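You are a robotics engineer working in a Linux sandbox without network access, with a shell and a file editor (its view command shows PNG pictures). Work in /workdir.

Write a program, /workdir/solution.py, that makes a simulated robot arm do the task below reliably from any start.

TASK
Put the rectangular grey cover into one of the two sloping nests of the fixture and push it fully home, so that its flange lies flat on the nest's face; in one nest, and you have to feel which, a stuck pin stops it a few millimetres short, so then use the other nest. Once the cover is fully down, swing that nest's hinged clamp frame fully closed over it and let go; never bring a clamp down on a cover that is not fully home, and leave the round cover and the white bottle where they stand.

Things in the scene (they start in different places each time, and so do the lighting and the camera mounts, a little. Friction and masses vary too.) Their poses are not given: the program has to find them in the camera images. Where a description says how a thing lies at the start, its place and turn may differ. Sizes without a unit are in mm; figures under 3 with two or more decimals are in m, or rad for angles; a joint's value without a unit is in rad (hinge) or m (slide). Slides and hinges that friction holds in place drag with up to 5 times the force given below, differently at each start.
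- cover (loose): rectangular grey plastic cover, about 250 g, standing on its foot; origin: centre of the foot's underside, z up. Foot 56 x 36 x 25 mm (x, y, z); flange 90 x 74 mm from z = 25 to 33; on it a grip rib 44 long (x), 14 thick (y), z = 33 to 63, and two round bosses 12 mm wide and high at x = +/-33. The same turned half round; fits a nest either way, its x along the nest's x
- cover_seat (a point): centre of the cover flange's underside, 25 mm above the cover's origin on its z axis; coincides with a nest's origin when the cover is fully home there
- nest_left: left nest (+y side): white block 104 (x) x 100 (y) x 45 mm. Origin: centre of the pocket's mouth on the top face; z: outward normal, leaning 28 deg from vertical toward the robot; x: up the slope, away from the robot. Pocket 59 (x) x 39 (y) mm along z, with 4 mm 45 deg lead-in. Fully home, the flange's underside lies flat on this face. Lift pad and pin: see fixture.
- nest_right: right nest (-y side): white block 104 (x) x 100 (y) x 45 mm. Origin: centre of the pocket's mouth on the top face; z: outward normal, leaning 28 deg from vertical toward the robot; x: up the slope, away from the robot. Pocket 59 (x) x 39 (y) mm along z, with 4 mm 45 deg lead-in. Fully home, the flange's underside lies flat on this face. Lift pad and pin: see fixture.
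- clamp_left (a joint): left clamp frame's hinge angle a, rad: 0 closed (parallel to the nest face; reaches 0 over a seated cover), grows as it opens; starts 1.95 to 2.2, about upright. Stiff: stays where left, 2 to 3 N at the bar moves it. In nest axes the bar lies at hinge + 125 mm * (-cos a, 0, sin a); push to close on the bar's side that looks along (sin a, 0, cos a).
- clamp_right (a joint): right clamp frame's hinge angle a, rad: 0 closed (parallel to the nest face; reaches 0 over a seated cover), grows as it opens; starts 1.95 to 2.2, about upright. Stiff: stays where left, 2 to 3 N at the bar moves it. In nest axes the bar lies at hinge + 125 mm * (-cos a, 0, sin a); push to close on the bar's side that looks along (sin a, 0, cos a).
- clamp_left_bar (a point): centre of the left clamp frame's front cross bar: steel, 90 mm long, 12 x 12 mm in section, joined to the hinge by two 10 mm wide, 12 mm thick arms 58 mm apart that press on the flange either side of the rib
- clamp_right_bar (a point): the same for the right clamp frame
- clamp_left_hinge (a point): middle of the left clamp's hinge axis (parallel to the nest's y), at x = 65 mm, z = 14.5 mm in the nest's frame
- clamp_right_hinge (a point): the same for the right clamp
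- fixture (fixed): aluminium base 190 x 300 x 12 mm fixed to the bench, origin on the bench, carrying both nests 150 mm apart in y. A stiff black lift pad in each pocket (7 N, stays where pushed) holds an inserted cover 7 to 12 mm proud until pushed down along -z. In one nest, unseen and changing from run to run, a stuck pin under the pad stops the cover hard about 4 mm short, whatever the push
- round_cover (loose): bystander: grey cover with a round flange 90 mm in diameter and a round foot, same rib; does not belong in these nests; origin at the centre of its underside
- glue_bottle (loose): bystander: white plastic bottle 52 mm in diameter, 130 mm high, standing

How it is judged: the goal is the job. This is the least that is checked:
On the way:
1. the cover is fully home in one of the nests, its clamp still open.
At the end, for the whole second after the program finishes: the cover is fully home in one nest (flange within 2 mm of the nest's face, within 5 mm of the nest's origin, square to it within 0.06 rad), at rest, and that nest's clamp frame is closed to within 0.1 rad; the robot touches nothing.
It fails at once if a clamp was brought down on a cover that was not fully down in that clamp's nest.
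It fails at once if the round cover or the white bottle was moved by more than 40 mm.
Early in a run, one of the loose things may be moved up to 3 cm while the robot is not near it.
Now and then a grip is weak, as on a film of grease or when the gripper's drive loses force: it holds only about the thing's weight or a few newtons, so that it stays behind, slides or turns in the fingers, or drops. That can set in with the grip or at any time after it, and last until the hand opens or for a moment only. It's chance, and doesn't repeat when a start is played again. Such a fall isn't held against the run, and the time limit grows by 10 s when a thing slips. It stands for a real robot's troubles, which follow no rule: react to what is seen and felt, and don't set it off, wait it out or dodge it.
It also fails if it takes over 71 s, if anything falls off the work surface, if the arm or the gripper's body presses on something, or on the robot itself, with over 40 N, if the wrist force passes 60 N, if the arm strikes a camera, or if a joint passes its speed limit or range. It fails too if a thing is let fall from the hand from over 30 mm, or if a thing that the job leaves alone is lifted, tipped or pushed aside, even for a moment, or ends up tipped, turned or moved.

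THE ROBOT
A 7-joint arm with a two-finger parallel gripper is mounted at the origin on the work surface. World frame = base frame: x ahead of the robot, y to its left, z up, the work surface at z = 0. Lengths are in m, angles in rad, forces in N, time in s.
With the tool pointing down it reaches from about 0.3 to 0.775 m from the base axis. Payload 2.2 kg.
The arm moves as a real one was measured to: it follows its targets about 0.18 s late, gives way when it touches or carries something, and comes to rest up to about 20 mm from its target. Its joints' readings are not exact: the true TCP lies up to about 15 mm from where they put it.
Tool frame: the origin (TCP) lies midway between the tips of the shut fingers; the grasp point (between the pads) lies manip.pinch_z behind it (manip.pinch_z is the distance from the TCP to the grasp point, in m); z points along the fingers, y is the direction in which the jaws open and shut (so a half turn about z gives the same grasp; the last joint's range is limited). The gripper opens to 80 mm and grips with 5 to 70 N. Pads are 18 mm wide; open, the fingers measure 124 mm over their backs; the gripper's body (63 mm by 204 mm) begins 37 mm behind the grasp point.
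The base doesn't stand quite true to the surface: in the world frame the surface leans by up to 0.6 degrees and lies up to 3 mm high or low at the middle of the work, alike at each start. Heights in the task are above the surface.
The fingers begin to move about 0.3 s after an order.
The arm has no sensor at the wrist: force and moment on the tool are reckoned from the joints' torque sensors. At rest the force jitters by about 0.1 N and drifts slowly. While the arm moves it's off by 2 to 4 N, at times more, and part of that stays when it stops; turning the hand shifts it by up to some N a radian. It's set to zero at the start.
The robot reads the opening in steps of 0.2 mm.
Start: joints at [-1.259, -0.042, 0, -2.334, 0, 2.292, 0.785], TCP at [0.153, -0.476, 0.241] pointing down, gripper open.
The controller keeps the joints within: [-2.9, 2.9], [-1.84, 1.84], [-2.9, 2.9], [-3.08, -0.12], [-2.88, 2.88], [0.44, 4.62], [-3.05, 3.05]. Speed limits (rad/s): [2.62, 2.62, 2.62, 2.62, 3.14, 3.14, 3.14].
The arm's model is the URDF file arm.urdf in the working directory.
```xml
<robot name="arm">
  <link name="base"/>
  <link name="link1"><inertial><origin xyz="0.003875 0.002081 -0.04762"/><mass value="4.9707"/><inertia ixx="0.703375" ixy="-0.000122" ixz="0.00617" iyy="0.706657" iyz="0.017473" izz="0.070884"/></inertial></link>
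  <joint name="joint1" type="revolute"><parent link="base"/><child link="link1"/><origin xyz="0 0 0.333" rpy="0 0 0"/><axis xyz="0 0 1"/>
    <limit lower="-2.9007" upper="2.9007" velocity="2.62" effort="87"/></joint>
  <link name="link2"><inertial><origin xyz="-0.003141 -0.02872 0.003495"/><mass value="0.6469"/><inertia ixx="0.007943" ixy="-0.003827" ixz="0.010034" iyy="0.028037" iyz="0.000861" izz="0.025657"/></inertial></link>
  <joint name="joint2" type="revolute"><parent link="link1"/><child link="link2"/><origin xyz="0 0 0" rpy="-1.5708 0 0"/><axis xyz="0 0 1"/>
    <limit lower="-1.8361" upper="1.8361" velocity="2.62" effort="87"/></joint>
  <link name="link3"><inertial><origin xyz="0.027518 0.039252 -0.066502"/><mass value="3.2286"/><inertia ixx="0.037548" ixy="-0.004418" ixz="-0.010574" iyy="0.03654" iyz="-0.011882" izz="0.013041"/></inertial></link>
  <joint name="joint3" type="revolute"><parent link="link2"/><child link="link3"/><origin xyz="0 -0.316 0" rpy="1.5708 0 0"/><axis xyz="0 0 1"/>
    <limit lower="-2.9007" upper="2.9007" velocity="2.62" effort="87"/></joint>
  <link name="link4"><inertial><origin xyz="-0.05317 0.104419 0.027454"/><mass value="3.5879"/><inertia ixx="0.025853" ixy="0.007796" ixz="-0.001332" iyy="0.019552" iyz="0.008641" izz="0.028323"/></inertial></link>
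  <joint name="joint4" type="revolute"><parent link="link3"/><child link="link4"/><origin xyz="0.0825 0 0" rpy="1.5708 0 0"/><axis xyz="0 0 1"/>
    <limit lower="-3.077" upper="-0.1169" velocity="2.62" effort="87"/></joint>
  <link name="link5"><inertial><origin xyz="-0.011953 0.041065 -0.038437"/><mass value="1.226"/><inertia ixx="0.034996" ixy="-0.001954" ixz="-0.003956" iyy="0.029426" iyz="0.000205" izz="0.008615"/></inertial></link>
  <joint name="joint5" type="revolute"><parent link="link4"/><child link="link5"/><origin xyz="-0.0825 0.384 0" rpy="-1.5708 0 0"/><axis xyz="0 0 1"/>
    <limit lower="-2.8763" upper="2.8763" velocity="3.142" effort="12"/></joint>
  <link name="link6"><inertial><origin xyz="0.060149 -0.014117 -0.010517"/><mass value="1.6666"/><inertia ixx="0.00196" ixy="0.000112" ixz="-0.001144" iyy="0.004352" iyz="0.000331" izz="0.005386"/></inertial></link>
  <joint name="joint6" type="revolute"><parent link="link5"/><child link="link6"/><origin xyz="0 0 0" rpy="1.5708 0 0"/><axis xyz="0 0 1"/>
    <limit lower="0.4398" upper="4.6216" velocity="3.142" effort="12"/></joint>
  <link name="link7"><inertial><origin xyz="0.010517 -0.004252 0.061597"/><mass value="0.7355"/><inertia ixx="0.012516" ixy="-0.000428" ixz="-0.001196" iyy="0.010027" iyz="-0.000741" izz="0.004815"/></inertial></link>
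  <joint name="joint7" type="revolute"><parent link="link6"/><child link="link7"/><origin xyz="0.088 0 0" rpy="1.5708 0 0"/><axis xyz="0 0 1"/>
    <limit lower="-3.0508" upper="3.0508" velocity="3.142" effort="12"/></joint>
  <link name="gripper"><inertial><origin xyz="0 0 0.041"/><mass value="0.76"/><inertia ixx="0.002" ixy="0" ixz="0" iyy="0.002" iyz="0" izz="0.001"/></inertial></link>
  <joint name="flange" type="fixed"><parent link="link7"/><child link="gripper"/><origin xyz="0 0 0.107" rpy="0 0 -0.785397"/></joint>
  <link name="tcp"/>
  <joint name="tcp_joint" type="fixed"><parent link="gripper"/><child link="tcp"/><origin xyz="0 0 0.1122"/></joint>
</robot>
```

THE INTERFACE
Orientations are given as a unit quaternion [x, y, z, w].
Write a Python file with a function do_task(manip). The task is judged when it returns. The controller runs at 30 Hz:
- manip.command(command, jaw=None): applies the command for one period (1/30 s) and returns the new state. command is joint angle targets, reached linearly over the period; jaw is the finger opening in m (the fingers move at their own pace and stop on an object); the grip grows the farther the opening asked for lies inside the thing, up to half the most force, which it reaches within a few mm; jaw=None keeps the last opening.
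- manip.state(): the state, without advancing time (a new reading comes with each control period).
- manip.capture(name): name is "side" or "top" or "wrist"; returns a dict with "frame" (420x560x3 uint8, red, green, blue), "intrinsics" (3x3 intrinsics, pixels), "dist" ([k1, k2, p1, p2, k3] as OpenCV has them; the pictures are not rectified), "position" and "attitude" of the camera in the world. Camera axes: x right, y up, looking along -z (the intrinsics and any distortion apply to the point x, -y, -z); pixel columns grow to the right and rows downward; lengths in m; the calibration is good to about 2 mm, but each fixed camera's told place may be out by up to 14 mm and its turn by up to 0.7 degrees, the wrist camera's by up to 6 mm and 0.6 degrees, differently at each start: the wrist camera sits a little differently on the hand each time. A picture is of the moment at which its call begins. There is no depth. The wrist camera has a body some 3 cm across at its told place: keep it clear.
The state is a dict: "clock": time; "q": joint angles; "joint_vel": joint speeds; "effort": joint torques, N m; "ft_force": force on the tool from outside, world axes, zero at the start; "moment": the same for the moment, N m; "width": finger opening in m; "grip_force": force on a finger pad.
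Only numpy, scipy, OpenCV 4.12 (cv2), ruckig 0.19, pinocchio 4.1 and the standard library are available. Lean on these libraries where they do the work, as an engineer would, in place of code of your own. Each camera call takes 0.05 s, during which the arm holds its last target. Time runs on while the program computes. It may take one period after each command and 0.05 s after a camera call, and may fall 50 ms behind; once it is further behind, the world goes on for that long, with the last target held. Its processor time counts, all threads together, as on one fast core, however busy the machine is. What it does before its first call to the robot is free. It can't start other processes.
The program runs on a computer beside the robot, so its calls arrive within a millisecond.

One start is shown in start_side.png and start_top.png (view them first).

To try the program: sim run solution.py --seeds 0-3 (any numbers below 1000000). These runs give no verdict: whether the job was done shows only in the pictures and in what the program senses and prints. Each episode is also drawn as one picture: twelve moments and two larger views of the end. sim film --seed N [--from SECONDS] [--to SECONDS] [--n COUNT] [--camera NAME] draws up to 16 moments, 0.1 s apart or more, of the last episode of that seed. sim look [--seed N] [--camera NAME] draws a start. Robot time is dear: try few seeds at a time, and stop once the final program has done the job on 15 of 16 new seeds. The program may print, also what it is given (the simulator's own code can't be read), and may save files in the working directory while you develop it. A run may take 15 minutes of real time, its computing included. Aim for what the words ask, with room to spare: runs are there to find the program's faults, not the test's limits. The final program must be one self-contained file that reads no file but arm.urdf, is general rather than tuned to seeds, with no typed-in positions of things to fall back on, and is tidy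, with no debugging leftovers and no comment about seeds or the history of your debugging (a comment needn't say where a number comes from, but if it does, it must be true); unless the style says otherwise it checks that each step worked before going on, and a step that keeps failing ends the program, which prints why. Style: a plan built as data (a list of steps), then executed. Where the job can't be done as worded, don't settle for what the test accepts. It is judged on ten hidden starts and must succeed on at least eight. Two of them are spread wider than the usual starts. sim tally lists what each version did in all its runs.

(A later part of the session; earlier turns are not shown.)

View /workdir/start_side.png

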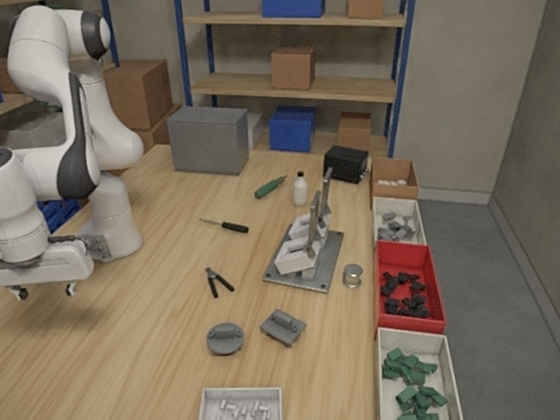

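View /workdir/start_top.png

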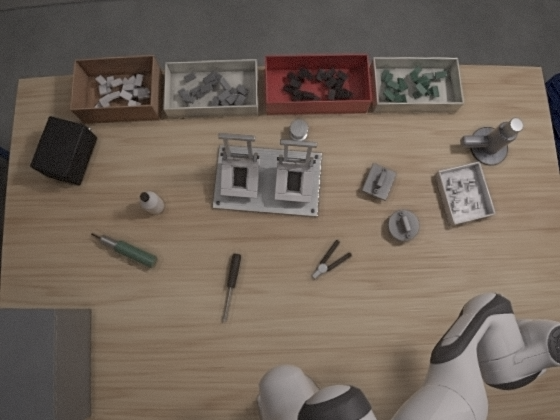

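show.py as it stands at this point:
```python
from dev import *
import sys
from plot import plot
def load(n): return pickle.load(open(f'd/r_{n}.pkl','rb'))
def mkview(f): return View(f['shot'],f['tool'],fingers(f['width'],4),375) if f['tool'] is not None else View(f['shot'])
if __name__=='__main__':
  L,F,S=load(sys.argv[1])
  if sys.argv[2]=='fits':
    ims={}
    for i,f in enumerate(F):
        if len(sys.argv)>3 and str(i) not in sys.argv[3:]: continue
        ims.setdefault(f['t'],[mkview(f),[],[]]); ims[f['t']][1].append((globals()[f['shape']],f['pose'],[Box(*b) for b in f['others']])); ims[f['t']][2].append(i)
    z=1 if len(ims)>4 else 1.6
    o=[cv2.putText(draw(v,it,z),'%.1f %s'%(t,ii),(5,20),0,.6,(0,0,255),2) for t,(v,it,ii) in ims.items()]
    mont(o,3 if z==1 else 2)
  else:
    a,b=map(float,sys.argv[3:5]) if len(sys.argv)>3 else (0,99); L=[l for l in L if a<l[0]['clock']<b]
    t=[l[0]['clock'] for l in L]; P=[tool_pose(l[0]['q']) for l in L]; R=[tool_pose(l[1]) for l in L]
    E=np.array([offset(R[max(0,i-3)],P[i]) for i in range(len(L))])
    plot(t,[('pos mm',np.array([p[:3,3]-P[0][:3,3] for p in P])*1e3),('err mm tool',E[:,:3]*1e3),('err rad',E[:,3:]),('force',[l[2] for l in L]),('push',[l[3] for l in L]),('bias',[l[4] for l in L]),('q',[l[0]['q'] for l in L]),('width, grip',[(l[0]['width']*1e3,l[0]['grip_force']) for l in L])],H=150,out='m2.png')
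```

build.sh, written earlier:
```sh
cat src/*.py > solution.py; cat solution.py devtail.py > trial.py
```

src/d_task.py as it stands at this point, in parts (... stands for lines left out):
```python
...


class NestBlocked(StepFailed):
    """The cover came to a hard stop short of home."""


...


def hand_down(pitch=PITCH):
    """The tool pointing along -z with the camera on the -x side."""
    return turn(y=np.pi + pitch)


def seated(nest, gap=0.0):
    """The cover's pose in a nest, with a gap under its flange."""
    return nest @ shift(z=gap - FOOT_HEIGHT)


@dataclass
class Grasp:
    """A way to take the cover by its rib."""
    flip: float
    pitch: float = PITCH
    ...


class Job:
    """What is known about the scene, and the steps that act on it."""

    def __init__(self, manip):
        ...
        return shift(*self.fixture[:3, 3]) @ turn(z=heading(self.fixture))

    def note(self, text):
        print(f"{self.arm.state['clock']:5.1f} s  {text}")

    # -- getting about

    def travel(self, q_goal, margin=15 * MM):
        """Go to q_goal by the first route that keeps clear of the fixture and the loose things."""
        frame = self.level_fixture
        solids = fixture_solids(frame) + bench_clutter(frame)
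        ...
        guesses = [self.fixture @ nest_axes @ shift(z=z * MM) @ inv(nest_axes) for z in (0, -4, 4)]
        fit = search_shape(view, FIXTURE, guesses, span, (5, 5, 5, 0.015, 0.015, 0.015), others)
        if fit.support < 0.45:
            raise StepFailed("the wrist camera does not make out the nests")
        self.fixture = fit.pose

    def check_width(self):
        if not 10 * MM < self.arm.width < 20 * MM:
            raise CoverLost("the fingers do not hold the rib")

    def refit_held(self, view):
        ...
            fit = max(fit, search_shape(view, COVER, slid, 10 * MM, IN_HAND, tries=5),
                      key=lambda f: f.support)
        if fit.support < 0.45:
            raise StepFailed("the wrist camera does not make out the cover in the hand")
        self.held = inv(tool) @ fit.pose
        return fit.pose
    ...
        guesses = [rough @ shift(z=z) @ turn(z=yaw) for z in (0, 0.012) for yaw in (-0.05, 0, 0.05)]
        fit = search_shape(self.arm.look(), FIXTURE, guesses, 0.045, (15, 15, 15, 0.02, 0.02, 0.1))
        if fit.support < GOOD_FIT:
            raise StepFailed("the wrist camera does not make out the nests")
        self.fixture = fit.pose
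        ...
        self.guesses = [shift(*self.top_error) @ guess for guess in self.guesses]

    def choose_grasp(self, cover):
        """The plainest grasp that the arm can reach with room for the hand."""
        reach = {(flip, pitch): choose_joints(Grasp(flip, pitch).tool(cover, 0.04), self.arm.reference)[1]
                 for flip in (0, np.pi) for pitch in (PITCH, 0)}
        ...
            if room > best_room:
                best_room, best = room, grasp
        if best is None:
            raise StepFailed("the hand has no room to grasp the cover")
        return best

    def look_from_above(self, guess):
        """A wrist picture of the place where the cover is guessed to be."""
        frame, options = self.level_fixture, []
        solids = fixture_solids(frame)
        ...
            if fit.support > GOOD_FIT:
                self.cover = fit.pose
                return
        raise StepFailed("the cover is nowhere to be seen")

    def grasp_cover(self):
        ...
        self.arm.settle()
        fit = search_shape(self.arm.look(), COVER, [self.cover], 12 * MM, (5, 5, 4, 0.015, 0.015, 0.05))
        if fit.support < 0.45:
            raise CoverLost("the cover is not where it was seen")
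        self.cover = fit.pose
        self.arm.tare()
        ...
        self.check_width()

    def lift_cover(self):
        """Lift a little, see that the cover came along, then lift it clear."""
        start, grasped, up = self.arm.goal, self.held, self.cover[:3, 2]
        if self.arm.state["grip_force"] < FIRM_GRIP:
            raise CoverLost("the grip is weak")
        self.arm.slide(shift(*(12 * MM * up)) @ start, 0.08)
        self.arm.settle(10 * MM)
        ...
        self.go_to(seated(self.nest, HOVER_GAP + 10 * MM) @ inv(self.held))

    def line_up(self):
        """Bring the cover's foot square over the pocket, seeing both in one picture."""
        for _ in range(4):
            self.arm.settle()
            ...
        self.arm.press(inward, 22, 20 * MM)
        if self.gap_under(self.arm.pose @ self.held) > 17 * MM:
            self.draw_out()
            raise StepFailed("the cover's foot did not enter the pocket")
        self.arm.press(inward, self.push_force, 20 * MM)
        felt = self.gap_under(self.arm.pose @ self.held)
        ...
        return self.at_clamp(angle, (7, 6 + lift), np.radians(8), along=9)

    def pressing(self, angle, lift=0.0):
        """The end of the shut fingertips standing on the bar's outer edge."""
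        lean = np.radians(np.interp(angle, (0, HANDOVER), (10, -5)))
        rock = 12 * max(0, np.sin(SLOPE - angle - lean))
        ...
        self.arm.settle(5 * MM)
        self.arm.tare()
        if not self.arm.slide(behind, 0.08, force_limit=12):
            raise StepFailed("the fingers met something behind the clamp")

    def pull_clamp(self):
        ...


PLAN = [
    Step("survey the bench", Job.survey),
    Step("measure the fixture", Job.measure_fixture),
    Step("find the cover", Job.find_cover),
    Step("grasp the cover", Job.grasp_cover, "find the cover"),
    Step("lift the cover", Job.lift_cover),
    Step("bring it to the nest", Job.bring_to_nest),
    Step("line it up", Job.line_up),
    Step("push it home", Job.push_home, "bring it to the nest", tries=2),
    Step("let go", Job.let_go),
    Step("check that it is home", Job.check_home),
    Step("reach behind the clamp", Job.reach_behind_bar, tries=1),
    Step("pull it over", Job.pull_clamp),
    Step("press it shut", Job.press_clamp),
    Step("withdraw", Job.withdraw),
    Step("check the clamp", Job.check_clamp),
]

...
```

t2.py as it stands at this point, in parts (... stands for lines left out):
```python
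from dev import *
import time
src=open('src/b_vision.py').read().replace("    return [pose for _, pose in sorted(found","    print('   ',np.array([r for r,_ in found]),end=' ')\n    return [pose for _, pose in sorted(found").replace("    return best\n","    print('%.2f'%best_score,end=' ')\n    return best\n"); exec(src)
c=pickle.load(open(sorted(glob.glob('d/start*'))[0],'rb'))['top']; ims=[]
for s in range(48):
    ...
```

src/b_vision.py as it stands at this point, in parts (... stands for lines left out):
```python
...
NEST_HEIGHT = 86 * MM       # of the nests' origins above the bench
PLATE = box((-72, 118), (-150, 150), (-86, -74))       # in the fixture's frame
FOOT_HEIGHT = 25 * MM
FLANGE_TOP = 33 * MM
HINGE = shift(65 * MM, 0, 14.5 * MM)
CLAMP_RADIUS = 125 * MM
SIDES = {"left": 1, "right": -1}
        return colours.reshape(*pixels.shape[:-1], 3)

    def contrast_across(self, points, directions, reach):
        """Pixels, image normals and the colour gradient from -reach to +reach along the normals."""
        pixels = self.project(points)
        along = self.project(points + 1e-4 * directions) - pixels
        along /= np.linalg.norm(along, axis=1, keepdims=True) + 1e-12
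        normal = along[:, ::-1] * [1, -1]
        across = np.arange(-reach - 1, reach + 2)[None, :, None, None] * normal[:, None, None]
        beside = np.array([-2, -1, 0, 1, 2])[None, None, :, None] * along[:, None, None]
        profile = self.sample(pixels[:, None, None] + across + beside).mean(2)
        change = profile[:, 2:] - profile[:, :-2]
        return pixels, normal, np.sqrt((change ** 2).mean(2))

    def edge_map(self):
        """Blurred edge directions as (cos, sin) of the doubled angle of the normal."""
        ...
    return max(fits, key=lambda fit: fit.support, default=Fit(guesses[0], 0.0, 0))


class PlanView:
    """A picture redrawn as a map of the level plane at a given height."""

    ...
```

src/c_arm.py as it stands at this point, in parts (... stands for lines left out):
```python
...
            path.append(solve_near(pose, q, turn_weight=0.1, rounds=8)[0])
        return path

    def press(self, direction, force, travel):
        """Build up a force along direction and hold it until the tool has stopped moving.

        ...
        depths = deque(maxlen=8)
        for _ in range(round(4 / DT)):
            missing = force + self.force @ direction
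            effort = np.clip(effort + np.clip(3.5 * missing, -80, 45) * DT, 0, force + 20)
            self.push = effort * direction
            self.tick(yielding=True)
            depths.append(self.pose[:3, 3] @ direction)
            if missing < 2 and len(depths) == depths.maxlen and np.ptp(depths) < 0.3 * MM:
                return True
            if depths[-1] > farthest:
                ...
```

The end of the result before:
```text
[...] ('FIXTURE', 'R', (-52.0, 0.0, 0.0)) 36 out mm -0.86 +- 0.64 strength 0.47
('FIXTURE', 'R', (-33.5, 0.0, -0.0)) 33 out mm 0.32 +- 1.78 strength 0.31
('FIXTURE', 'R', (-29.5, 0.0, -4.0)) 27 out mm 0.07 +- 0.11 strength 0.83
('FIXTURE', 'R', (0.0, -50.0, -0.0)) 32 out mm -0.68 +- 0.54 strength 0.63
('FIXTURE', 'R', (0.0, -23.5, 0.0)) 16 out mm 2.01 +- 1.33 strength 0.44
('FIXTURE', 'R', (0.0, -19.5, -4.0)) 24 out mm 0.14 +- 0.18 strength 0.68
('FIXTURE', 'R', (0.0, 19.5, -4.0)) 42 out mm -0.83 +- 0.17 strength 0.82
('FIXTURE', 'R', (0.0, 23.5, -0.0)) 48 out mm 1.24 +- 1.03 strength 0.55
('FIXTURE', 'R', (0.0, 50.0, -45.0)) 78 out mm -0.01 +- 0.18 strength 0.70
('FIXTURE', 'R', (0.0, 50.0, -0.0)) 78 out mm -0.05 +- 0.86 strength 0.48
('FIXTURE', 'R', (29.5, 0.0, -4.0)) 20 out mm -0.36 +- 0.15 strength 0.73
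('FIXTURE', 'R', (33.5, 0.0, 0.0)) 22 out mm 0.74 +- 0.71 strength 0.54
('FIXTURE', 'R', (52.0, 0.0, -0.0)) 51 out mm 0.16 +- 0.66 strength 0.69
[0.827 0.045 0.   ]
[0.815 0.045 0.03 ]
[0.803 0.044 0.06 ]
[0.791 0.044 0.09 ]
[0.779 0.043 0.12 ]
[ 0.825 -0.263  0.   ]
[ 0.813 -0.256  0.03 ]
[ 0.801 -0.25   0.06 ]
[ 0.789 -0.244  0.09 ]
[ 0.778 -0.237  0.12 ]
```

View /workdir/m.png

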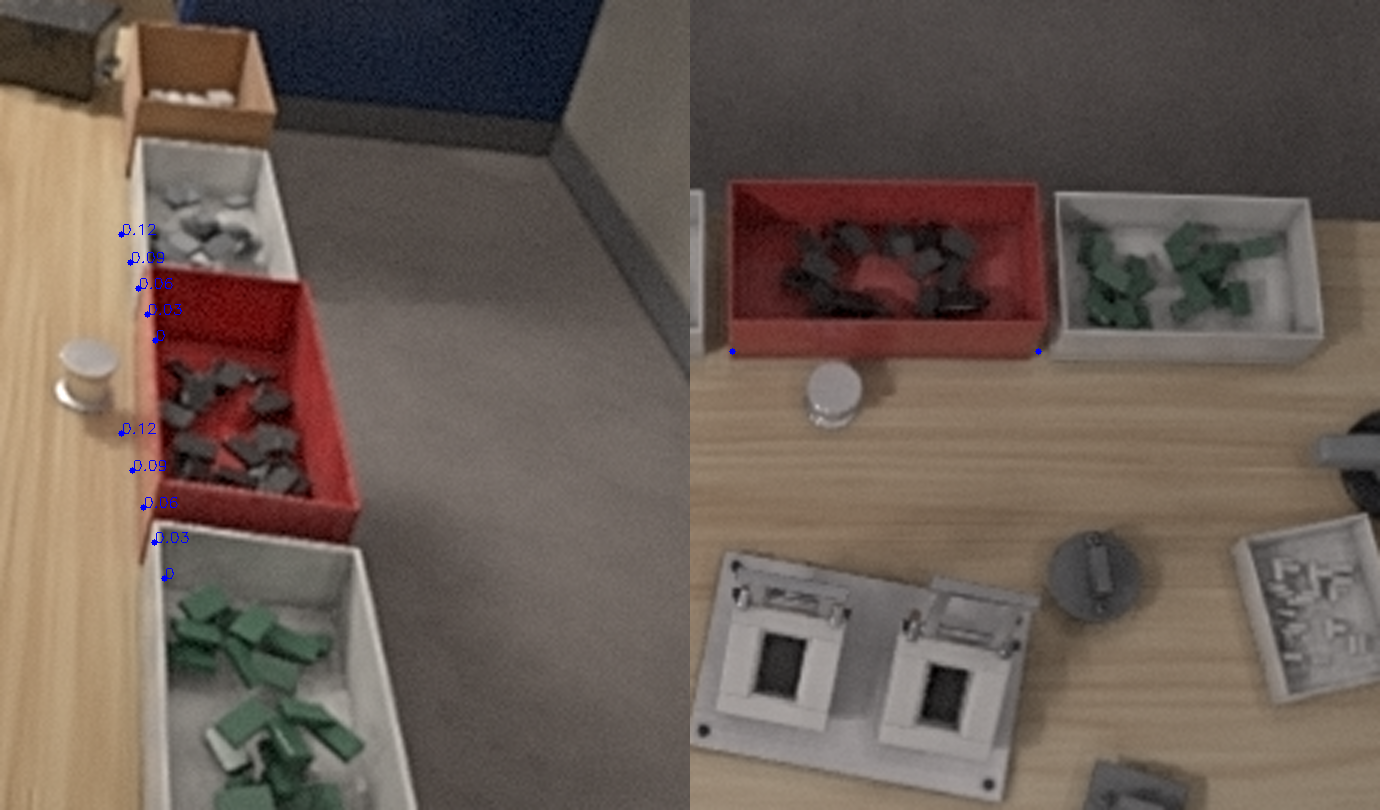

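```bash
cd /workdir; cp -r src src_v1; cat > src/d_task.py <<'E'
# ---------------------------------------------------------------- the job

class CoverLost(StepFailed):
    """The cover is out of the hand, or rests on something so that the hand may open."""


class NestBlocked(StepFailed):
    """The cover came to a hard stop short of home."""


PITCH = np.radians(12)      # the hand leans in its grip, so that it stands more upright at a nest
TIP_EDGE = (-9 * MM, 0, 0)  # the fingertips' edge that then touches first, in the tool's frame
GRIP_HEIGHT = 41 * MM
HOVER_GAP = 45 * MM
HOME_GAP = 1.7 * MM         # a larger gap under the flange means that the cover is not home
TOUCH_FORCE = 28.0
PUSH_FORCE = 46.0           # above the stiffest lift pad, below the wrist's limit
CLAMP_FORCE = 24.0
FIRM_GRIP = 20.0
CLAMP_OPEN = 2.1
HANDOVER = 1.1              # clamp angle at which pulling gives way to pressing
CLAMP_SHUT = 0.07
GOOD_FIT, FAIR_FIT = 0.55, 0.45
ON_BENCH = (10, 10, 8, 0.02, 0.02, 0.2)
IN_HAND = (8, 4, 8, 0.015, 0.1, 0.015)


def hand_down(pitch=PITCH):
    """The tool pointing along -z with the camera on the -x side."""
    return turn(y=np.pi + pitch)


def seated(nest, gap=0.0):
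    """The cover's pose in a nest, with a gap under its flange."""
    return nest @ shift(z=gap - FOOT_HEIGHT)


def raised(pose, frame, height):
    """The pose moved along a frame's z axis."""
    return shift(*(height * frame[:3, 2])) @ pose


def cover_solids(cover, margin=0.0):
    return [Box(cover @ solid.pose, solid.half + margin) for solid in COVER.solids]


@dataclass
class Grasp:
    """A way to take the cover by its rib."""
    flip: float
    pitch: float = PITCH
    aside: float = 0.0      # closing off centre draws the cover away from an obstacle
    roll: float = 0.0
    height: float = GRIP_HEIGHT

    @property
    def opening(self):
        return min(OPEN, 46 * MM + 2 * abs(self.aside))

    def tool(self, cover, above=0.0):
        return (cover @ turn(z=self.flip) @ shift(-2 * MM, self.aside, self.height + above)
                @ turn(x=self.roll) @ hand_down(self.pitch))

    def drawback(self):
        return (abs(self.aside) / 0.008 + abs(self.roll) / 0.08 + (PITCH - self.pitch) / 0.15
                + (self.height - GRIP_HEIGHT) / 0.005)


class Job:
    """What is known about the scene, and the steps that act on it."""

    def __init__(self, manip):
        self.arm = Arm(manip)
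        self.fixture = None             # its pose, as last seen
        self.top_error = np.zeros(3)    # from the top camera's positions to the wrist camera's
        self.guesses = []               # where the cover may be
        self.cover = None               # its pose where it last rested
        self.stand = None               # its pose where it last stood on the bench
        self.held = None                # its pose in the tool's frame, while it is in the hand
        self.face_joints = {}           # per nest, the joints with the fingertips on its face
        self.side = "right"
        self.blocked = set()
        self.clamp_angle = CLAMP_OPEN

    @property
    def nest(self):
        return self.fixture @ nest_frame(self.side)

    @property
    def level_fixture(self):
        return shift(*self.fixture[:3, 3]) @ turn(z=heading(self.fixture))

    def note(self, text):
        print(f"{self.arm.state['clock']:5.1f} s  {text}")

    # -- getting about

    def travel(self, q_goal, margin=15 * MM):
        """Go to q_goal by the first route that keeps clear of the fixture and the loose things."""
        frame = self.level_fixture
        solids = fixture_solids(frame) + bench_clutter(frame)
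        points = hand_points(max(self.arm.width, self.arm.jaw))
        if self.held is not None:
            points = np.r_[points, apply(self.held, COVER_POINTS)]
        a, b = (apply(inv(frame), p[:3, 3]) for p in (self.arm.goal, tool_pose(q_goal)))
        top = max(a[2], b[2])
        routes = [[]]
        routes += [[(x, a[1], top), (x, b[1], top)] for x in (-0.08, -0.16)]
        routes += [[(*a[:2], top + rise), (*b[:2], top + rise)] for rise in (0.05, 0.12)]
        routes += [[(a[0], y, top), (-0.15, y, top), (b[0], y, top)] for y in (-0.3, 0.3)]
        routes += [[(*a[:2], 0.18), (*a[:2], 0.27), (*b[:2], 0.27), (*b[:2], 0.18)]]
        best_room, best = -np.inf, None
        for vias in routes:
            path = self.arm.curve(q_goal, [apply(frame, via) for via in vias])
            room = clearance([tool_pose(q) for q in path], points, solids)
            if room.min() > best_room:
                best_room, best = room.min(), path
            if best_room > min(margin, room[0] - 3 * MM, room[-1] - 3 * MM):
                break
        else:
            if best_room < 0:
                raise StepFailed("there is no clear route")
        self.arm.follow(best, 0.45)

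    def go_to(self, target):
        self.travel(choose_joints(target, self.arm.reference)[0])

    # -- measuring

    def refit_fixture(self, view, cover=None):
        others = [] if cover is None else cover_solids(cover, 2 * MM)
        face = turn(y=-SLOPE)
        guesses = [self.fixture @ face @ shift(z=z * MM) @ inv(face) for z in (0, -4, 4)]
        fit = search_shape(view, FIXTURE, guesses, 8 * MM, (5, 5, 5, 0.01, 0.01, 0.015), others)
        if fit.support < FAIR_FIT:
            raise StepFailed("the wrist camera does not make out the nests")
        self.fixture = fit.pose

    def check_width(self):
        if not 9 * MM < self.arm.width < 20 * MM:
            raise CoverLost("the fingers do not hold the rib")

    def refit_held(self, view):
        """Measure how the cover sits in the fingers; returns how far it has moved in them."""
        self.check_width()
        expected, rib = view.tool @ self.held, shift(z=50 * MM)
        near = [expected @ shift(z=z * MM) for z in (0, -3, 3, -6, 6)]
        fit = search_shape(view, COVER, near, 9 * MM, IN_HAND)
        if fit.support < 0.62:
            slid = [expected @ shift(z=z * MM) @ rib @ turn(y=swing) @ inv(rib)
                    for z in (6, 0, -6, -12, -18) for swing in np.linspace(-0.45, 0.45, 7)]
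            fit = max(fit, search_shape(view, COVER, slid, 9 * MM, IN_HAND, tries=5),
                      key=lambda f: f.support)
        if fit.support < FAIR_FIT:
            raise StepFailed("the wrist camera does not make out the cover in the hand")
        self.held = inv(view.tool) @ fit.pose
        return offset(expected, fit.pose)

    def height_over_face(self):
        """How far the fingertips are above the place where they touched this nest's face."""
        touched = apply(tool_pose(self.face_joints[self.side]), TIP_EDGE)
        return (apply(self.arm.pose, TIP_EDGE) - touched) @ self.nest[:3, 2]

    # -- steps: the fixture

    def survey(self):
        view = self.arm.look("top")
        self.fixture = spot_fixture(view)
        self.guesses = spot_covers(view, BENCH_X, BENCH_Y, self.fixture)[:3]

    def measure_fixture(self):
        rough = self.fixture
        self.go_to(rough @ turn(y=-SLOPE) @ shift(-0.01, 0, 0.12) @ hand_down())
        self.arm.settle(10 * MM)
        guesses = [rough @ shift(z=z) @ turn(z=yaw) for z in (0, 0.012) for yaw in (-0.05, 0, 0.05)]
        fit = search_shape(self.arm.look(), FIXTURE, guesses, 0.05, (15, 15, 15, 0.02, 0.02, 0.1))
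        if fit.support < GOOD_FIT:
            raise StepFailed("the wrist camera does not make out the nests")
        self.fixture = fit.pose
        self.top_error = fit.pose[:3, 3] - rough[:3, 3]
        self.guesses = [shift(*self.top_error) @ guess for guess in self.guesses]

    def feel_face(self, side):
        """Put the fingertips on a nest's face either side of the pocket, and remember where."""
        nest = self.fixture @ nest_frame(side)
        self.arm.jaw = 62 * MM
        on_face = nest @ shift(z=2 * MM) @ hand_down()
        above = raised(on_face, nest, 25 * MM)
        self.travel(solve_near(above, choose_joints(on_face, self.arm.reference)[0])[0])
        self.arm.settle(4 * MM)
        self.arm.tare()
        self.arm.slide(raised(on_face, nest, -8 * MM), 0.04, force_limit=7, yielding=True)
        firm = self.arm.press(-nest[:3, 2], TOUCH_FORCE, 8 * MM)
        self.face_joints[side] = np.array(self.arm.state["q"])
        self.arm.ease_off(0.2)
        self.arm.slide(above, 0.14)
        if not firm:
            raise StepFailed("the fingertips did not meet the nest's face")

    # -- steps: taking the cover

    def choose_grasp(self, cover):
        """The plainest grasp that the arm can reach with room for the hand."""
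        reach = {(flip, pitch): choose_joints(Grasp(flip, pitch).tool(cover, 0.04), self.arm.reference)[1]
                 for flip in (0, np.pi) for pitch in (PITCH, 0)}
        grasps = [Grasp(flip, pitch, aside * MM, roll, GRIP_HEIGHT + up * MM)
                  for flip, pitch in reach for aside in (0, -12, 12, -24, 24)
                  for roll in (0, -0.12, 0.12, -0.24, 0.24) for up in (0, 6)
                  if reach[flip, pitch] < 5 and aside * roll <= 0]
        grasps.sort(key=lambda g: g.drawback() + reach[g.flip, g.pitch])
        solids = fixture_solids(self.level_fixture)
        best_room, best = 0, None
        for grasp in grasps:
            room = clearance([grasp.tool(cover, h) for h in (0, 0.04)], HAND_POINTS, solids).min()
            if room > 10 * MM:
                return grasp
            if room > best_room:
                best_room, best = room, grasp
        if best is None:
            raise StepFailed("the hand has no room to grasp the cover")
        return best

    def look_from_above(self, guess):
        """A wrist picture of the place where the cover is guessed to be."""
        frame, options = self.level_fixture, []
        solids = fixture_solids(frame)
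        try:
            flips = [self.choose_grasp(guess).flip]
        except StepFailed:
            flips = [0, np.pi]
        away = guess[:3, 3] - frame[:3, 3]
        away = np.r_[away[:2], 0] / (np.linalg.norm(away[:2]) + 1e-9)
        for above, aside in ((0.11, 0), (0.11, 0.04), (0.2, 0.04), (0.26, 0)):
            for flip in flips:
                target = shift(*(aside * away)) @ Grasp(flip).tool(guess, above)
                q, cost = choose_joints(target, self.arm.reference)
                room = clearance([tool_pose(q)], hand_points(OPEN), solids)[0]
                options.append((min(room, 0.02), -cost, q))
            if max(option[0] for option in options) >= 0.02:
                break
        self.arm.jaw = OPEN
        self.travel(max(options, key=lambda option: option[:2])[2])
        self.arm.settle(10 * MM)
        return self.arm.look()

    def clear_hand(self):
        """Open the hand, back away, and think of where the cover may have ended up."""
        self.arm.ease_off(0.1)
        self.arm.set_jaw(max(self.arm.jaw, 40 * MM), yielding=True)
        self.held = None
        self.arm.slide(raised(self.arm.goal, self.cover, 45 * MM), 0.14)
        self.guesses = [self.cover]

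    def find_cover(self):
        if self.cover is not None:
            self.clear_hand()
        while self.guesses:
            guess = self.guesses.pop(0)
            view = self.look_from_above(guess)
            x, y = guess[:2, 3]
            spots = spot_covers(view, (x - 0.14, x + 0.14), (y - 0.14, y + 0.14), self.fixture)[:2]
            guesses = [shift(z=self.fixture[2, 3] - NEST_HEIGHT) @ spot @ turn(z=yaw)
                       for spot in spots for yaw in (0, -0.1, 0.1)]
            fit = search_shape(view, COVER, [guess] + guesses, 12 * MM, ON_BENCH, tries=4)
            if fit.support > GOOD_FIT:
                self.cover = fit.pose
                return
        raise StepFailed("the cover is nowhere to be seen")

    def reach_for_cover(self):
        grasp = self.choose_grasp(self.cover)
        self.arm.jaw = grasp.opening
        self.go_to(grasp.tool(self.cover, 0.04))
        self.arm.settle()
        fit = search_shape(self.arm.look(), COVER, [self.cover], 12 * MM, (5, 5, 4, 0.015, 0.015, 0.05))
        if fit.support < FAIR_FIT:
            raise CoverLost("the cover is not where it was seen")
        self.cover = fit.pose
        self.arm.tare()
        if not self.arm.slide(grasp.tool(self.cover), 0.06, force_limit=10):
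            self.arm.slide(raised(self.arm.pose, self.cover, 1.5 * MM), 0.05)
        self.arm.settle(patience=0.3)
        if offset(self.cover, self.arm.pose)[2] > 54 * MM:
            raise CoverLost("the fingers did not get down beside the rib")

    def grip_cover(self):
        self.arm.set_jaw(SHUT, yielding=True)
        self.check_width()
        if self.arm.state["grip_force"] < FIRM_GRIP:
            raise CoverLost("the grip is weak")
        # The jaws centre the rib and square it, whichever way round the cover stands.
        loose = inv(self.arm.pose) @ self.cover
        up, place = loose[:3, 2], loose[:3, 3]
        self.held = shift(place[0], 0, place[2]) @ turn(y=np.arctan2(up[0], up[2]))

    def lift_cover(self):
        """Lift a little, see that the cover came along, then lift it clear."""
        start, on_bench = self.arm.goal, self.cover[2, 2] > np.cos(SLOPE / 2)
        if on_bench:
            self.stand = start @ self.held
        self.arm.tare()
        free = self.arm.slide(raised(start, self.cover, 12 * MM), 0.08, force_limit=25)
        self.arm.settle(10 * MM)
        slip = self.refit_held(self.arm.look())
        if not free or slip[2] < -6 * MM or abs(slip[4]) > 0.12 or self.arm.state["grip_force"] < FIRM_GRIP:
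            self.arm.slide(start, 0.06, force_limit=10, yielding=True)
            raise CoverLost("the cover does not come along properly")
        self.arm.slide(raised(start, self.cover, 78 * MM if on_bench else HOVER_GAP), 0.14)
        self.check_width()

    def put_down(self):
        """Stand the cover on the bench where it was taken from."""
        self.go_to(raised(self.stand, self.stand, 78 * MM) @ inv(self.held))
        self.arm.settle(5 * MM)
        self.arm.tare()
        self.arm.slide(raised(self.stand, self.stand, -8 * MM) @ inv(self.held), 0.06, force_limit=8)
        self.cover = self.stand

    # -- steps: seating it

    def bring_to_nest(self):
        target = seated(self.nest, HOVER_GAP) @ inv(self.held)
        self.travel(solve_near(target, self.face_joints[self.side])[0])
        self.check_width()

    def line_up(self):
        """Bring the cover's foot square over the pocket, seeing both in one picture."""
        for attempt in range(4):
            self.arm.settle()
            view = self.arm.look()
            swing = abs(self.refit_held(view)[4])
            if swing > (0.1 if attempt else 0.25):
                self.put_down()
                raise CoverLost("the cover turns in the fingers")
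            self.refit_fixture(view, view.tool @ self.held)
            error = offset(seated(self.nest), view.tool @ self.held)
            self.arm.slide(seated(self.nest, 36 * MM) @ inv(self.held), 0.1)
            if np.linalg.norm(error[:2]) < 6 * MM and np.linalg.norm(error[3:]) < 0.05:
                self.arm.settle(1.5 * MM)
                return
        raise StepFailed("the cover does not come to rest over the pocket")

    def insert(self):
        self.check_width()
        self.arm.tare()
        self.arm.slide(seated(self.nest, 6 * MM) @ inv(self.held), 0.045, force_limit=20, yielding=True)
        self.arm.press(-self.nest[:3, 2], 18, 20 * MM, still=1 * MM)
        self.arm.ease_off(0.2)
        gap = offset(seated(self.nest), self.arm.pose @ self.held)[2]
        if gap > 17 * MM:
            self.arm.slide(raised(self.arm.goal, self.nest, HOVER_GAP - gap), 0.1)
            raise StepFailed("the cover's foot did not enter the pocket")
        self.cover = seated(self.nest, max(gap, 0))
        self.check_width()

    def push_home(self):
        """Loosen the grip and push on the flange, so that the fingertips tell its height."""
        self.arm.set_jaw(22 * MM, yielding=True)
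        self.held = None
        square = self.nest @ hand_down()
        square[:3, 3] = self.arm.goal[:3, 3]
        self.arm.slide(square, 0.05)
        self.arm.slide(raised(square, self.nest, -25 * MM), 0.04, force_limit=10, yielding=True)
        force = PUSH_FORCE + (5 if self.side in self.blocked else 0)
        firm = self.arm.press(-self.nest[:3, 2], force, 16 * MM)
        gap = self.height_over_face() - FLANGE_THICKNESS
        DEV(self)
        self.arm.ease_off()
        self.note(f"  the {self.side} nest stops the flange {gap / MM:.1f} mm above its face")
        self.cover = seated(self.nest, max(gap, 0))
        if not firm or gap < -2.5 * MM:
            raise CoverLost("the fingertips did not come to rest on the flange")
        if gap > HOME_GAP:
            self.blocked.add(self.side)
            self.side = "left" if self.side == "right" else "right"
            raise NestBlocked("the cover does not go home in this nest")

    def check_home(self):
        """Let go, and see that the cover has stayed flat in the nest."""
        self.arm.jaw = 50 * MM
        self.arm.slide(raised(self.arm.goal, self.nest, 50 * MM), 0.1)
        self.arm.settle(10 * MM)
        view = self.arm.look()
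        self.refit_fixture(view, seated(self.nest))
        fit = search_shape(view, COVER, [seated(self.nest)], 3 * MM, (2, 2, 1.5, 0.01, 0.01, 0.04))
        if fit.support < FAIR_FIT or np.abs(offset(seated(self.nest), fit.pose)[:3]).max() > 5 * MM:
            raise CoverLost("the cover is not seen in its seat")

    # -- steps: the clamp

    def at_clamp(self, angle, spot, lean, along):
        """The leaning tool, with the point `along` its tip at a spot in the bar's frame (mm)."""
        inboard = -SIDES[self.side] * np.interp(angle, (0.3, 1.5), (8, 0))
        place = apply(self.nest @ clamp_frame(angle), np.array([spot[0], inboard, spot[1]]) * MM)
        return shift(*place) @ turn(z=heading(self.fixture)) @ hand_down(-lean) @ shift(-along * MM)

    def hooking(self, angle, lift=0.0):
        """The shut fingertips reaching over the bar and down behind it."""
        return self.at_clamp(angle, (7, 6 + lift), np.radians(8), along=9)

    def pressing(self, angle, lift=0.0):
        """The end of the shut fingertips standing on the bar's outer edge."""
        lean = np.radians(np.interp(angle, (0, HANDOVER), (10, -5)))
        rock = 12 * max(0, np.sin(SLOPE - angle - lean))
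        return self.at_clamp(angle, (-6, 6 + rock + lift), lean, along=4)

    def pull_clamp(self):
        """Reach behind the upright clamp and pull it over toward the robot."""
        if self.clamp_angle < HANDOVER + 0.2:
            return
        self.arm.jaw = SHUT
        behind = self.hooking(self.clamp_angle, lift=28)
        over = shift(z=38 * MM) @ behind
        frame = self.level_fixture
        (x, y, _), (_, _, z) = (apply(inv(frame), pose[:3, 3]) for pose in (self.arm.goal, over))
        vias = [apply(frame, (min(x, -0.03), y, z + rise)) for rise in (-0.04, 0.02)]
        self.arm.follow(self.arm.curve(choose_joints(over, self.arm.reference)[0], vias), 0.3)
        self.arm.settle(5 * MM)
        self.arm.tare()
        if not self.arm.slide(behind, 0.08, force_limit=12):
            self.arm.slide(over, 0.1)
            raise StepFailed("the fingers met something behind the clamp")
        arc = [self.hooking(self.clamp_angle, lift) for lift in (21, 14, 7)]
        arc += [self.hooking(angle) for angle in np.linspace(self.clamp_angle, HANDOVER, 14)]
        free = self.arm.through(arc, 0.08, force_limit=30, dragging=True)
        self.arm.wait(0.2, yielding=True)
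        self.arm.ease_off(0.2)
        if not free:
            self.arm.slide(shift(z=50 * MM) @ self.arm.goal, 0.1)
            raise StepFailed("the clamp does not give way")
        self.clamp_angle = HANDOVER
        self.arm.slide(self.hooking(HANDOVER, lift=20), 0.1)

    def press_clamp(self):
        """Stand the fingertips on the bar and press it down to its stop."""
        self.arm.jaw = SHUT
        self.arm.slide(self.pressing(self.clamp_angle, lift=20), 0.1)
        self.arm.set_jaw(SHUT)
        self.arm.settle()
        self.arm.tare()
        arc = [self.pressing(self.clamp_angle, lift) for lift in (13, 6)]
        arc += [self.pressing(angle) for angle in np.linspace(self.clamp_angle, 0.04, 14)]
        self.arm.through(arc, 0.075, force_limit=30, dragging=True)
        self.arm.press(-self.nest[:3, 2], CLAMP_FORCE, 16 * MM)
        DEV2(self)
        self.arm.ease_off()
        self.arm.slide(raised(self.arm.goal, self.nest, 35 * MM), 0.12)

    def check_clamp(self):
        self.arm.jaw = OPEN
        self.arm.slide(self.nest @ shift(-10 * MM, 0, 90 * MM) @ hand_down(), 0.14)
        self.arm.settle(10 * MM)
        view = self.arm.look()
        self.refit_fixture(view, seated(self.nest))
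        self.clamp_angle = measure_clamp(view, self.nest, cover_solids(seated(self.nest)))
        self.note(f"  the clamp stands at {self.clamp_angle:.2f} rad")
        if self.clamp_angle > CLAMP_SHUT:
            raise StepFailed("the clamp is not fully closed")


# ---------------------------------------------------------------- the plan

@dataclass
class Step:
    name: str
    action: object
    args: tuple = ()
    retry_from: str = None      # where to go on from when the step fails; itself by default
    tries: int = 3


PLAN = [
    Step("survey the bench", Job.survey),
    Step("measure the fixture", Job.measure_fixture),
    Step("feel the left nest's face", Job.feel_face, ("left",)),
    Step("feel the right nest's face", Job.feel_face, ("right",)),
    Step("find the cover", Job.find_cover),
    Step("reach for the cover", Job.reach_for_cover, retry_from="find the cover"),
    Step("grip the cover", Job.grip_cover, tries=4),
    Step("lift the cover", Job.lift_cover, tries=4),
    Step("bring it to the nest", Job.bring_to_nest),
    Step("line it up", Job.line_up),
    Step("insert it", Job.insert, retry_from="line it up"),
    Step("push it home", Job.push_home, tries=4),
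    Step("check that it is home", Job.check_home),
    Step("pull the clamp over", Job.pull_clamp, tries=2),
    Step("press the clamp shut", Job.press_clamp),
    Step("check the clamp", Job.check_clamp, retry_from="pull the clamp over"),
]
RESUME_AT = {CoverLost: "find the cover", NestBlocked: "grip the cover"}


def do_task(manip):
    job = Job(manip)
    names = [step.name for step in PLAN]
    failures = dict.fromkeys(names, 0)
    index = 0
    while index < len(PLAN):
        step = PLAN[index]
        job.note(step.name)
        try:
            step.action(job, *step.args)
            index += 1
        except StepFailed as failure:
            job.note(f"  {failure}")
            failures[step.name] += 1
            if failures[step.name] >= step.tries:
                print(f"Giving up, '{step.name}' keeps failing: {failure}")
                return
            index = names.index(RESUME_AT.get(type(failure), step.retry_from or step.name))
    job.note("done")
E
python - <<'E'
s=open('src/b_vision.py').read()
s=s.replace("FLANGE_TOP = 33 * MM\n","FLANGE_THICKNESS = 8 * MM\nFLANGE_TOP = FOOT_HEIGHT + FLANGE_THICKNESS\n")
s=s.replace('SIDES = {','BENCH_X, BENCH_Y = (0.22, 0.8), (-0.56, 0.5)        # the part of the bench that is searched\nSIDES = {')
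s=s.replace('''        """Pixels, image normals and the colour gradient from -reach to +reach along the normals."""''','''        """Pixels, image normals, and the contrast from -reach to +reach along the normals.

        Gradual changes, such as the rims of soft shadows, count for less than sharp ones.
        """''')
s=s.replace("np.arange(-reach - 1, reach + 2)","np.arange(-reach - 3, reach + 4)")
s=s.replace('''        change = profile[:, 2:] - profile[:, :-2]
        return pixels, normal, np.sqrt((change ** 2).mean(2))
''','''        near = np.sqrt(((profile[:, 4:-2] - profile[:, 2:-4]) ** 2).mean(2))
        wide = np.sqrt(((profile[:, 6:] - profile[:, :-6]) ** 2).mean(2))
        return pixels, normal, 1.3 * (near - 0.3 * wide)
''')
s=s.replace('''class PlanView:''','''def measure_clamp(view, nest, others):
    """The angle of a nest's clamp; one that is not seen at any other angle is taken as upright."""
    angles = np.r_[np.arange(-0.04, 0.3, 0.02), np.arange(0.3, 1.6, 0.04)]
    scores = []
    for angle in angles:
        pose = nest @ clamp_frame(angle)
        points, directions = CLAMP.seen_from(view, pose, others)
        if len(points) < 15:
            scores.append(0)
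            continue
        contrast = view.contrast_across(apply(pose, points), directions @ pose[:3, :3].T, 2)[2]
        best = np.maximum(contrast.max(1), 0)
        scores.append(np.sum(best / (best + 12)) / max(len(points), 80))
    DEV3(angles, scores)
    return angles[np.argmax(scores)] if max(scores) > 0.4 else 2.1


class PlanView:''')
open('src/b_vision.py','w').write(s)
s=open('src/c_arm.py').read()
s=s.replace("def press(self, direction, force, travel):","def press(self, direction, force, travel, still=0.3 * MM):").replace("np.ptp(depths) < 0.3 * MM","np.ptp(depths) < still")
s=s.replace("np.clip(3.5 * missing, -80, 45)","np.clip(4 * missing, -80, 55)")
open('src/c_arm.py','w').write(s)
s=open('devtail.py').read()
s+='''
def DEV(j): j.arm.look(); print('         push force',j.arm.force@j.nest[:3,:3],'dq',j.arm.state['q']-j.face_joints[j.side],'rel',offset(tool_pose(j.face_joints[j.side]),j.arm.pose))
def DEV2(j): print('         clamp stop',offset(j.pressing(0),j.arm.pose),'height',j.height_over_face())
def DEV3(a,s): print('         clamp scores',np.round(s,2)[:18],np.round(max(s[18:]),2))
'''
open('devtail.py','w').write(s)
E
cat > rerun.py <<'E'
from show import *
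import time
for n in sys.argv[1:]:
    L,F,S=load(n); o=[]
    for i,f in enumerate(F):
        v=mkview(f); g=search_shape(v,globals()[f['shape']],f['guesses'],f['span'],f['sigma'],[Box(*b) for b in f['others']])
        d=offset(f['pose'],g.pose); o.append('%d%s %.2f>%.2f'%(i,f['shape'][:2],f['support'],g.support)+(' %s'%(d[:3]*1e3).round(1) if abs(d[:3]).max()>1e-3 else ''))
    print(n,' | '.join(o))
E
python rerun.py b8099 39e27 0db9b 74941; sh build.sh; sim run trial.py --seeds 4-7
```

```text
b8099 0FI 0.70>0.71 | 1CO 0.79>0.72 | 2CO 0.71>0.69 | 3CO 0.77>0.73 | 4CO 0.79>0.75 [-0.2 -0.6 -1.5] | 5FI 0.77>0.73 | 6CO 0.85>0.84 | 7FI 0.82>0.77 | 8CO 0.79>0.76 | 9FI 0.79>0.79 | 10CO 0.78>0.79 | 11FI 0.80>0.80 | 12CO 0.81>0.75 | 13FI 0.88>0.88 | 14FI 0.85>0.85 | 15CO 0.78>0.77 | 16FI 0.79>0.74 | 17CL 0.77>0.76
39e27 0FI 0.79>0.78 | 1CO 0.77>0.74 | 2CO 0.71>0.68 | 3CO 0.73>0.71 | 4CO 0.83>0.83 | 5FI 0.86>0.82 | 6CO 0.81>0.82 | 7FI 0.80>0.78 | 8CO 0.84>0.81 [-0.4 -0.4  2. ] | 9FI 0.85>0.86 | 10CO 0.80>0.79 | 11FI 0.81>0.79 | 12CO 0.77>0.75 | 13FI 0.87>0.84 | 14FI 0.88>0.83 | 15CO 0.72>0.69 [ 0.2  0.6 -7.2] | 16FI 0.76>0.77 | 17CL 0.61>0.67 [-0.2  0.7 -8.3]
0db9b 0FI 0.78>0.77 | 1CO 0.85>0.78 | 2CO 0.77>0.79 | 3CO 0.77>0.76 | 4CO 0.83>0.80 | 5FI 0.76>0.72 | 6CO 0.70>0.69 | 7CO 0.71>0.69 [-2.5 -0.  -0.9] | 8FI 0.73>0.76 | 9CO 0.81>0.78 | 10FI 0.76>0.76 | 11CO 0.82>0.78 | 12FI 0.76>0.76 | 13CO 0.72>0.72 | 14FI 0.84>0.81 | 15FI 0.83>0.80 | 16CO 0.78>0.80 | 17FI 0.70>0.69 | 18CL 0.57>0.61 [-0.2 -0.1  2. ]
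74941 0FI 0.78>0.75 | 1CO 0.83>0.79 | 2CO 0.72>0.68 | 3CO 0.74>0.73 | 4CO 0.80>0.74 | 5FI 0.65>0.67 [-0.6 -0.4  1.1] | 6CO 0.80>0.81 | 7FI 0.77>0.74 | 8CO 0.73>0.74 | 9FI 0.75>0.69 | 10CO 0.78>0.77 | 11FI 0.76>0.77 | 12CO 0.68>0.65 [-2.2  0.1 -0.7] | 13CO 0.68>0.64 [-2.3  0.1 -0.8] | 14FI 0.85>0.77 | 15FI 0.74>0.75 | 16CO 0.68>0.71 | 17FI 0.66>0.66 | 18CL 0.71>0.82 [ 0.2 -0.6 -2.9]
seed 4: ran (53.62 s, 0.87 s of it while the program computed)
  peaks (forces smoothed over 0.04 s; joint_speed as a share of its limit): {'wrist_N': 45.45, 'joint_speed': 0.48}
  printed:
      0.0 s  survey the bench
      0.0 s  measure the fixture
             fit 0 FIXTURE 0.73 427 [20.8  5.9  3. ] [ 0.005 -0.008  0.059]
      3.1 s  feel the left nest's face
      6.9 s  feel the right nest's face
     10.5 s  find the cover
             fit 1 COVER 0.71 225 [-17.3  26.1  -3.5] [ 0.004 -0.     0.003]
     12.1 s  reach for the cover
             fit 2 COVER 0.68 165 [ 2.1 -2.4  2.6] [0.005 0.004 0.011]
     14.4 s  grip the cover
     15.1 s  lift the cover
             fit 3 COVER 0.83 116 [-0.8 -1.1 -8.3] [ 0.001  0.011 -0.002]
     16.4 s    the cover does not come along properly
     16.4 s  find the cover
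             fit 4 COVER 0.76 213 [-0.6  3.4  1. ] [0.002 0.002 0.001]
     18.6 s  reach for the cover
             fit 5 COVER 0.69 169 [ 0.5 -1.7 -0.8] [-0.001  0.005  0.003]
     20.9 s  grip the cover
     21.7 s  lift the cover
             fit 6 COVER 0.82 112 [ 0.  -1.  -0.4] [-0.004  0.002  0.007]
     23.6 s  bring it to the nest
     25.1 s  line it up
             fit 7 COVER 0.73 112 [-0.2 -0.1 -0.2] [-0.001  0.006  0.002]
             fit 8 FIXTURE 0.81 268 [-2.3 -1.8 -1.3] [-0.002 -0.003  0.001]
     26.6 s  insert it
     28.5 s  push it home
             push force [ 1.5134  0.9717 44.8676] dq [-0.0049 -0.0396 -0.0003 -0.0312 -0.0799  0.0013  0.0769] rel [ 0.0045  0.0002 -0.0107 -0.0001 -0.0074  0.0099]
     30.9 s    the right nest stops the flange 3.4 mm above its face
     30.9 s    the cover does not go home in this nest
     30.9 s  grip the cover
     31.5 s  lift the cover
             fit 9 COVER 0.84 116 [-0.9 -1.6 -2.2] [-0.006  0.013  0.009]
     32.8 s  bring it to the nest
     33.9 s  line it up
             fit 10 COVER 0.80 116 [-0.1  0.3  0. ] [0.002 0.003 0.005]
             fit 11 FIXTURE 0.73 197 [1.7 1.8 1.4] [ 0.001 -0.     0.001]
     35.3 s  insert it
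     37.3 s  push it home
             push force [ 1.9963  2.6438 45.174 ] dq [ 0.0063 -0.0212 -0.0026 -0.0178 -0.0247  0.0094  0.0206] rel [ 0.0012  0.0016 -0.0074 -0.0058 -0.0111 -0.0021]
     39.7 s    the left nest stops the flange -0.4 mm above its face
     39.7 s  check that it is home
             fit 12 FIXTURE 0.63 163 [ 0.4 -0.3 -0.6] [-0.002 -0.003 -0.008]
             fit 13 COVER 0.74 180 [-1.6 -0.2 -2. ] [ 0.003 -0.     0.003]
     40.7 s  pull the clamp over
     46.4 s  press the clamp shut
             clamp stop [ 0.0002  0.0045 -0.0027 -0.0099  0.0095 -0.0035] height 0.019706122951303612
     51.2 s  check the clamp
             fit 14 FIXTURE 0.63 236 [-0.   0.6  0.1] [-0.003  0.001  0.007]
             clamp scores [0.62 0.62 0.57 0.57 0.55 0.55 0.54 0.54 0.55 0.55 0.5  0.49 0.49 0.48 0.47 0.44 0.4  0.34] 0.38
     52.1 s    the clamp stands at -0.04 rad
     52.1 s  done
    log d3140
seed 5: ran (39.48 s, 0.76 s of it while the program computed)
  peaks (forces smoothed over 0.04 s; joint_speed as a share of its limit): {'wrist_N': 45.45, 'joint_speed': 0.67}
  printed:
      0.0 s  survey the bench
      0.0 s  measure the fixture
             fit 0 FIXTURE 0.72 406 [4.6 4.3 3.5] [ 0.008 -0.005  0.049]
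      3.0 s  feel the left nest's face
      7.0 s  feel the right nest's face
     10.6 s  find the cover
             fit 1 COVER 0.72 204 [-20.4   8.6  -1.9] [ 0.001 -0.005  0.04 ]
     12.5 s  reach for the cover
             fit 2 COVER 0.60 163 [-0.2  1.4  0.8] [-0.005  0.004  0.004]
     14.8 s  grip the cover
     15.6 s  lift the cover
             fit 3 COVER 0.76 111 [-0.5  0.2 -0. ] [-0.005  0.023 -0.002]
     17.5 s  bring it to the nest
     19.2 s  line it up
             fit 4 COVER 0.78 111 [ 0.1 -0.3  0.2] [-0.004 -0.005 -0.003]
             fit 5 FIXTURE 0.70 287 [-1.6 -1.4 -0.9] [-0.001 -0.001  0.003]
     21.0 s  insert it
     23.0 s  push it home
             push force [ 1.8142  0.3867 45.0682] dq [-0.1022 -0.0353  0.044  -0.019  -0.2839 -0.0011  0.212 ] rel [ 0.0033 -0.0035 -0.007   0.0027 -0.008  -0.0069]
     25.5 s    the right nest stops the flange -0.4 mm above its face
     25.5 s  check that it is home
             fit 6 FIXTURE 0.71 285 [-0.1 -0.2 -0. ] [ 0.001  0.    -0.001]
             fit 7 COVER 0.65 185 [-2.3 -0.1 -0.4] [-0.001 -0.001  0.014]
     26.4 s  pull the clamp over
     32.1 s  press the clamp shut
             clamp stop [-0.0013 -0.0039 -0.0001  0.0022  0.0152  0.0023] height 0.019475681979534944
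     37.1 s  check the clamp
             fit 8 FIXTURE 0.69 333 [0.6 0.1 0.8] [-0.003 -0.005  0.   ]
             clamp scores [0.59 0.61 0.58 0.6  0.59 0.58 0.56 0.54 0.52 0.5  0.49 0.47 0.46 0.46 0.42 0.4  0.38 0.37] 0.38
     38.0 s    the clamp stands at -0.02 rad
     38.0 s  done
    log 8c91d
seed 6: ran (38.63 s, 0.78 s of it while the program computed)
  peaks (forces smoothed over 0.04 s; joint_speed as a share of its limit): {'wrist_N': 44.37, 'joint_speed': 0.6}
  printed:
      0.0 s  survey the bench
      0.0 s  measure the fixture
             fit 0 FIXTURE 0.76 430 [16.4  4.4 11.7] [ 0.001 -0.008  0.051]
      2.9 s  feel the left nest's face
      7.1 s  feel the right nest's face
     11.1 s  find the cover
             fit 1 COVER 0.65 208 [ 14.4 -12.8   1.1] [-0.003  0.002 -0.037]
     12.4 s  reach for the cover
             fit 2 COVER 0.77 165 [-0.2  1.  -2.2] [-0.008 -0.003  0.006]
     14.7 s  grip the cover
     15.4 s  lift the cover
             fit 3 COVER 0.73 113 [ 0.5  0.8 -0. ] [-0.002 -0.012  0.   ]
     17.4 s  bring it to the nest
     18.7 s  line it up
             fit 4 COVER 0.82 113 [-0.9  0.  -0.3] [-0.001  0.019  0.   ]
             fit 5 FIXTURE 0.66 266 [-1.8 -2.5 -2.2] [-0.002 -0.001  0.001]
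     19.9 s  insert it
     22.0 s  push it home
             push force [ 1.9675 -0.7996 45.4422] dq [-0.006  -0.0238 -0.0012 -0.0137  0.0224  0.007  -0.033 ] rel [-0.0022 -0.0055 -0.0081  0.0011 -0.0171 -0.0037]
     24.6 s    the right nest stops the flange -0.4 mm above its face
     24.6 s  check that it is home
             fit 6 FIXTURE 0.70 264 [-0.3  0.4 -0.4] [-0.001 -0.002 -0.001]
             fit 7 COVER 0.71 178 [-1.5 -0.4 -0.6] [ 0.001 -0.003  0.001]
     25.5 s  pull the clamp over
     31.2 s  press the clamp shut
             clamp stop [ 0.0033 -0.0015  0.0062  0.0005  0.0262  0.0051] height 0.019698442632143928
     36.2 s  check the clamp
             fit 8 FIXTURE 0.68 318 [0.3 0.3 0.4] [ 0.003 -0.003 -0.006]
             clamp scores [0.57 0.58 0.57 0.57 0.56 0.57 0.56 0.56 0.56 0.57 0.52 0.51 0.51 0.5  0.5  0.45 0.41 0.35] 0.37
     37.2 s    the clamp stands at -0.02 rad
     37.2 s  done
    log 194ec
seed 7: ran (48.99 s, 0.81 s of it while the program computed)
  peaks (forces smoothed over 0.04 s; joint_speed as a share of its limit): {'wrist_N': 45.51, 'joint_speed': 0.61}
  printed:
      0.0 s  survey the bench
      0.0 s  measure the fixture
             fit 0 FIXTURE 0.60 393 [3.5 0.8 9.6] [-0.002 -0.007  0.034]
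      3.0 s  feel the left nest's face
      7.0 s  feel the right nest's face
     11.0 s  find the cover
             fit 1 COVER 0.78 224 [-11.9  28.   -0.3] [0.003 0.008 0.022]
     12.9 s  reach for the cover
             fit 2 COVER 0.77 165 [ 2.5 -0.4 -0.3] [0.005 0.001 0.001]
     15.2 s  grip the cover
     15.9 s  lift the cover
             fit 3 COVER 0.79 113 [-1.3 -2.6 -2.3] [0.006 0.007 0.006]
     17.8 s  bring it to the nest
     19.6 s  line it up
             fit 4 COVER 0.85 113 [ 0.6 -0.   1.1] [-0.001 -0.018  0.001]
             fit 5 FIXTURE 0.68 268 [-3.1 -3.1 -0.2] [-0.005 -0.002  0.002]
     21.3 s  insert it
     23.2 s  push it home
             push force [ 2.9769 -1.2845 45.3776] dq [-0.008  -0.0405 -0.0024 -0.0298 -0.0485  0.0023  0.0305] rel [ 0.0029 -0.0009 -0.0112  0.002  -0.0129 -0.0073]
     25.8 s    the right nest stops the flange 3.6 mm above its face
     25.8 s    the cover does not go home in this nest
     25.8 s  grip the cover
     26.4 s  lift the cover
             fit 6 COVER 0.74 120 [-2.2 -2.8 -4.8] [ 0.005 -0.004  0.004]
     27.7 s  bring it to the nest
     28.9 s  line it up
             fit 7 COVER 0.82 120 [-0.7 -0.   0.1] [-0.002  0.011  0.003]
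             fit 8 FIXTURE 0.67 155 [ 3.3  3.7 -2.2] [ 0.002  0.001 -0.008]
             fit 9 COVER 0.79 120 [ 0.2  0.  -0. ] [ 0.001 -0.004 -0.001]
             fit 10 FIXTURE 0.63 164 [-1.6  3.3  2.3] [-0.002 -0.001 -0.004]
     30.3 s  insert it
     32.3 s  push it home
             push force [ 3.1012 -1.0367 44.9062] dq [-0.0608 -0.0309  0.0373 -0.0026 -0.1994 -0.0211  0.1763] rel [-0.0003  0.0036 -0.0079  0.0077 -0.004   0.0097]
     34.9 s    the left nest stops the flange -0.3 mm above its face
     34.9 s  check that it is home
             fit 11 FIXTURE 0.69 157 [ 1.9 -3.5 -2.6] [0.002 0.    0.001]
             fit 12 COVER 0.73 181 [-2.7  1.7 -0.5] [ 0.003 -0.     0.005]
     35.8 s  pull the clamp over
     41.5 s  press the clamp shut
             clamp stop [ 0.0028  0.0076  0.0028 -0.0056  0.0179 -0.0075] height 0.0196380378817381
     46.6 s  check the clamp
             fit 13 FIXTURE 0.66 248 [0.7 0.4 0.4] [ 0.001 -0.001  0.004]
             clamp scores [0.58 0.58 0.58 0.58 0.55 0.55 0.54 0.52 0.47 0.46 0.46 0.47 0.45 0.45 0.4  0.35 0.36 0.36] 0.44
     47.5 s    the clamp stands at -0.02 rad
     47.5 s  done
    log c9113
seed 4 drawn, picture: /workdir/pics/film_14_4.png
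seed 5 drawn, picture: /workdir/pics/film_14_5.png
seed 6 drawn, picture: /workdir/pics/film_14_6.png
seed 7 drawn, picture: /workdir/pics/film_14_7.png
4 run
```

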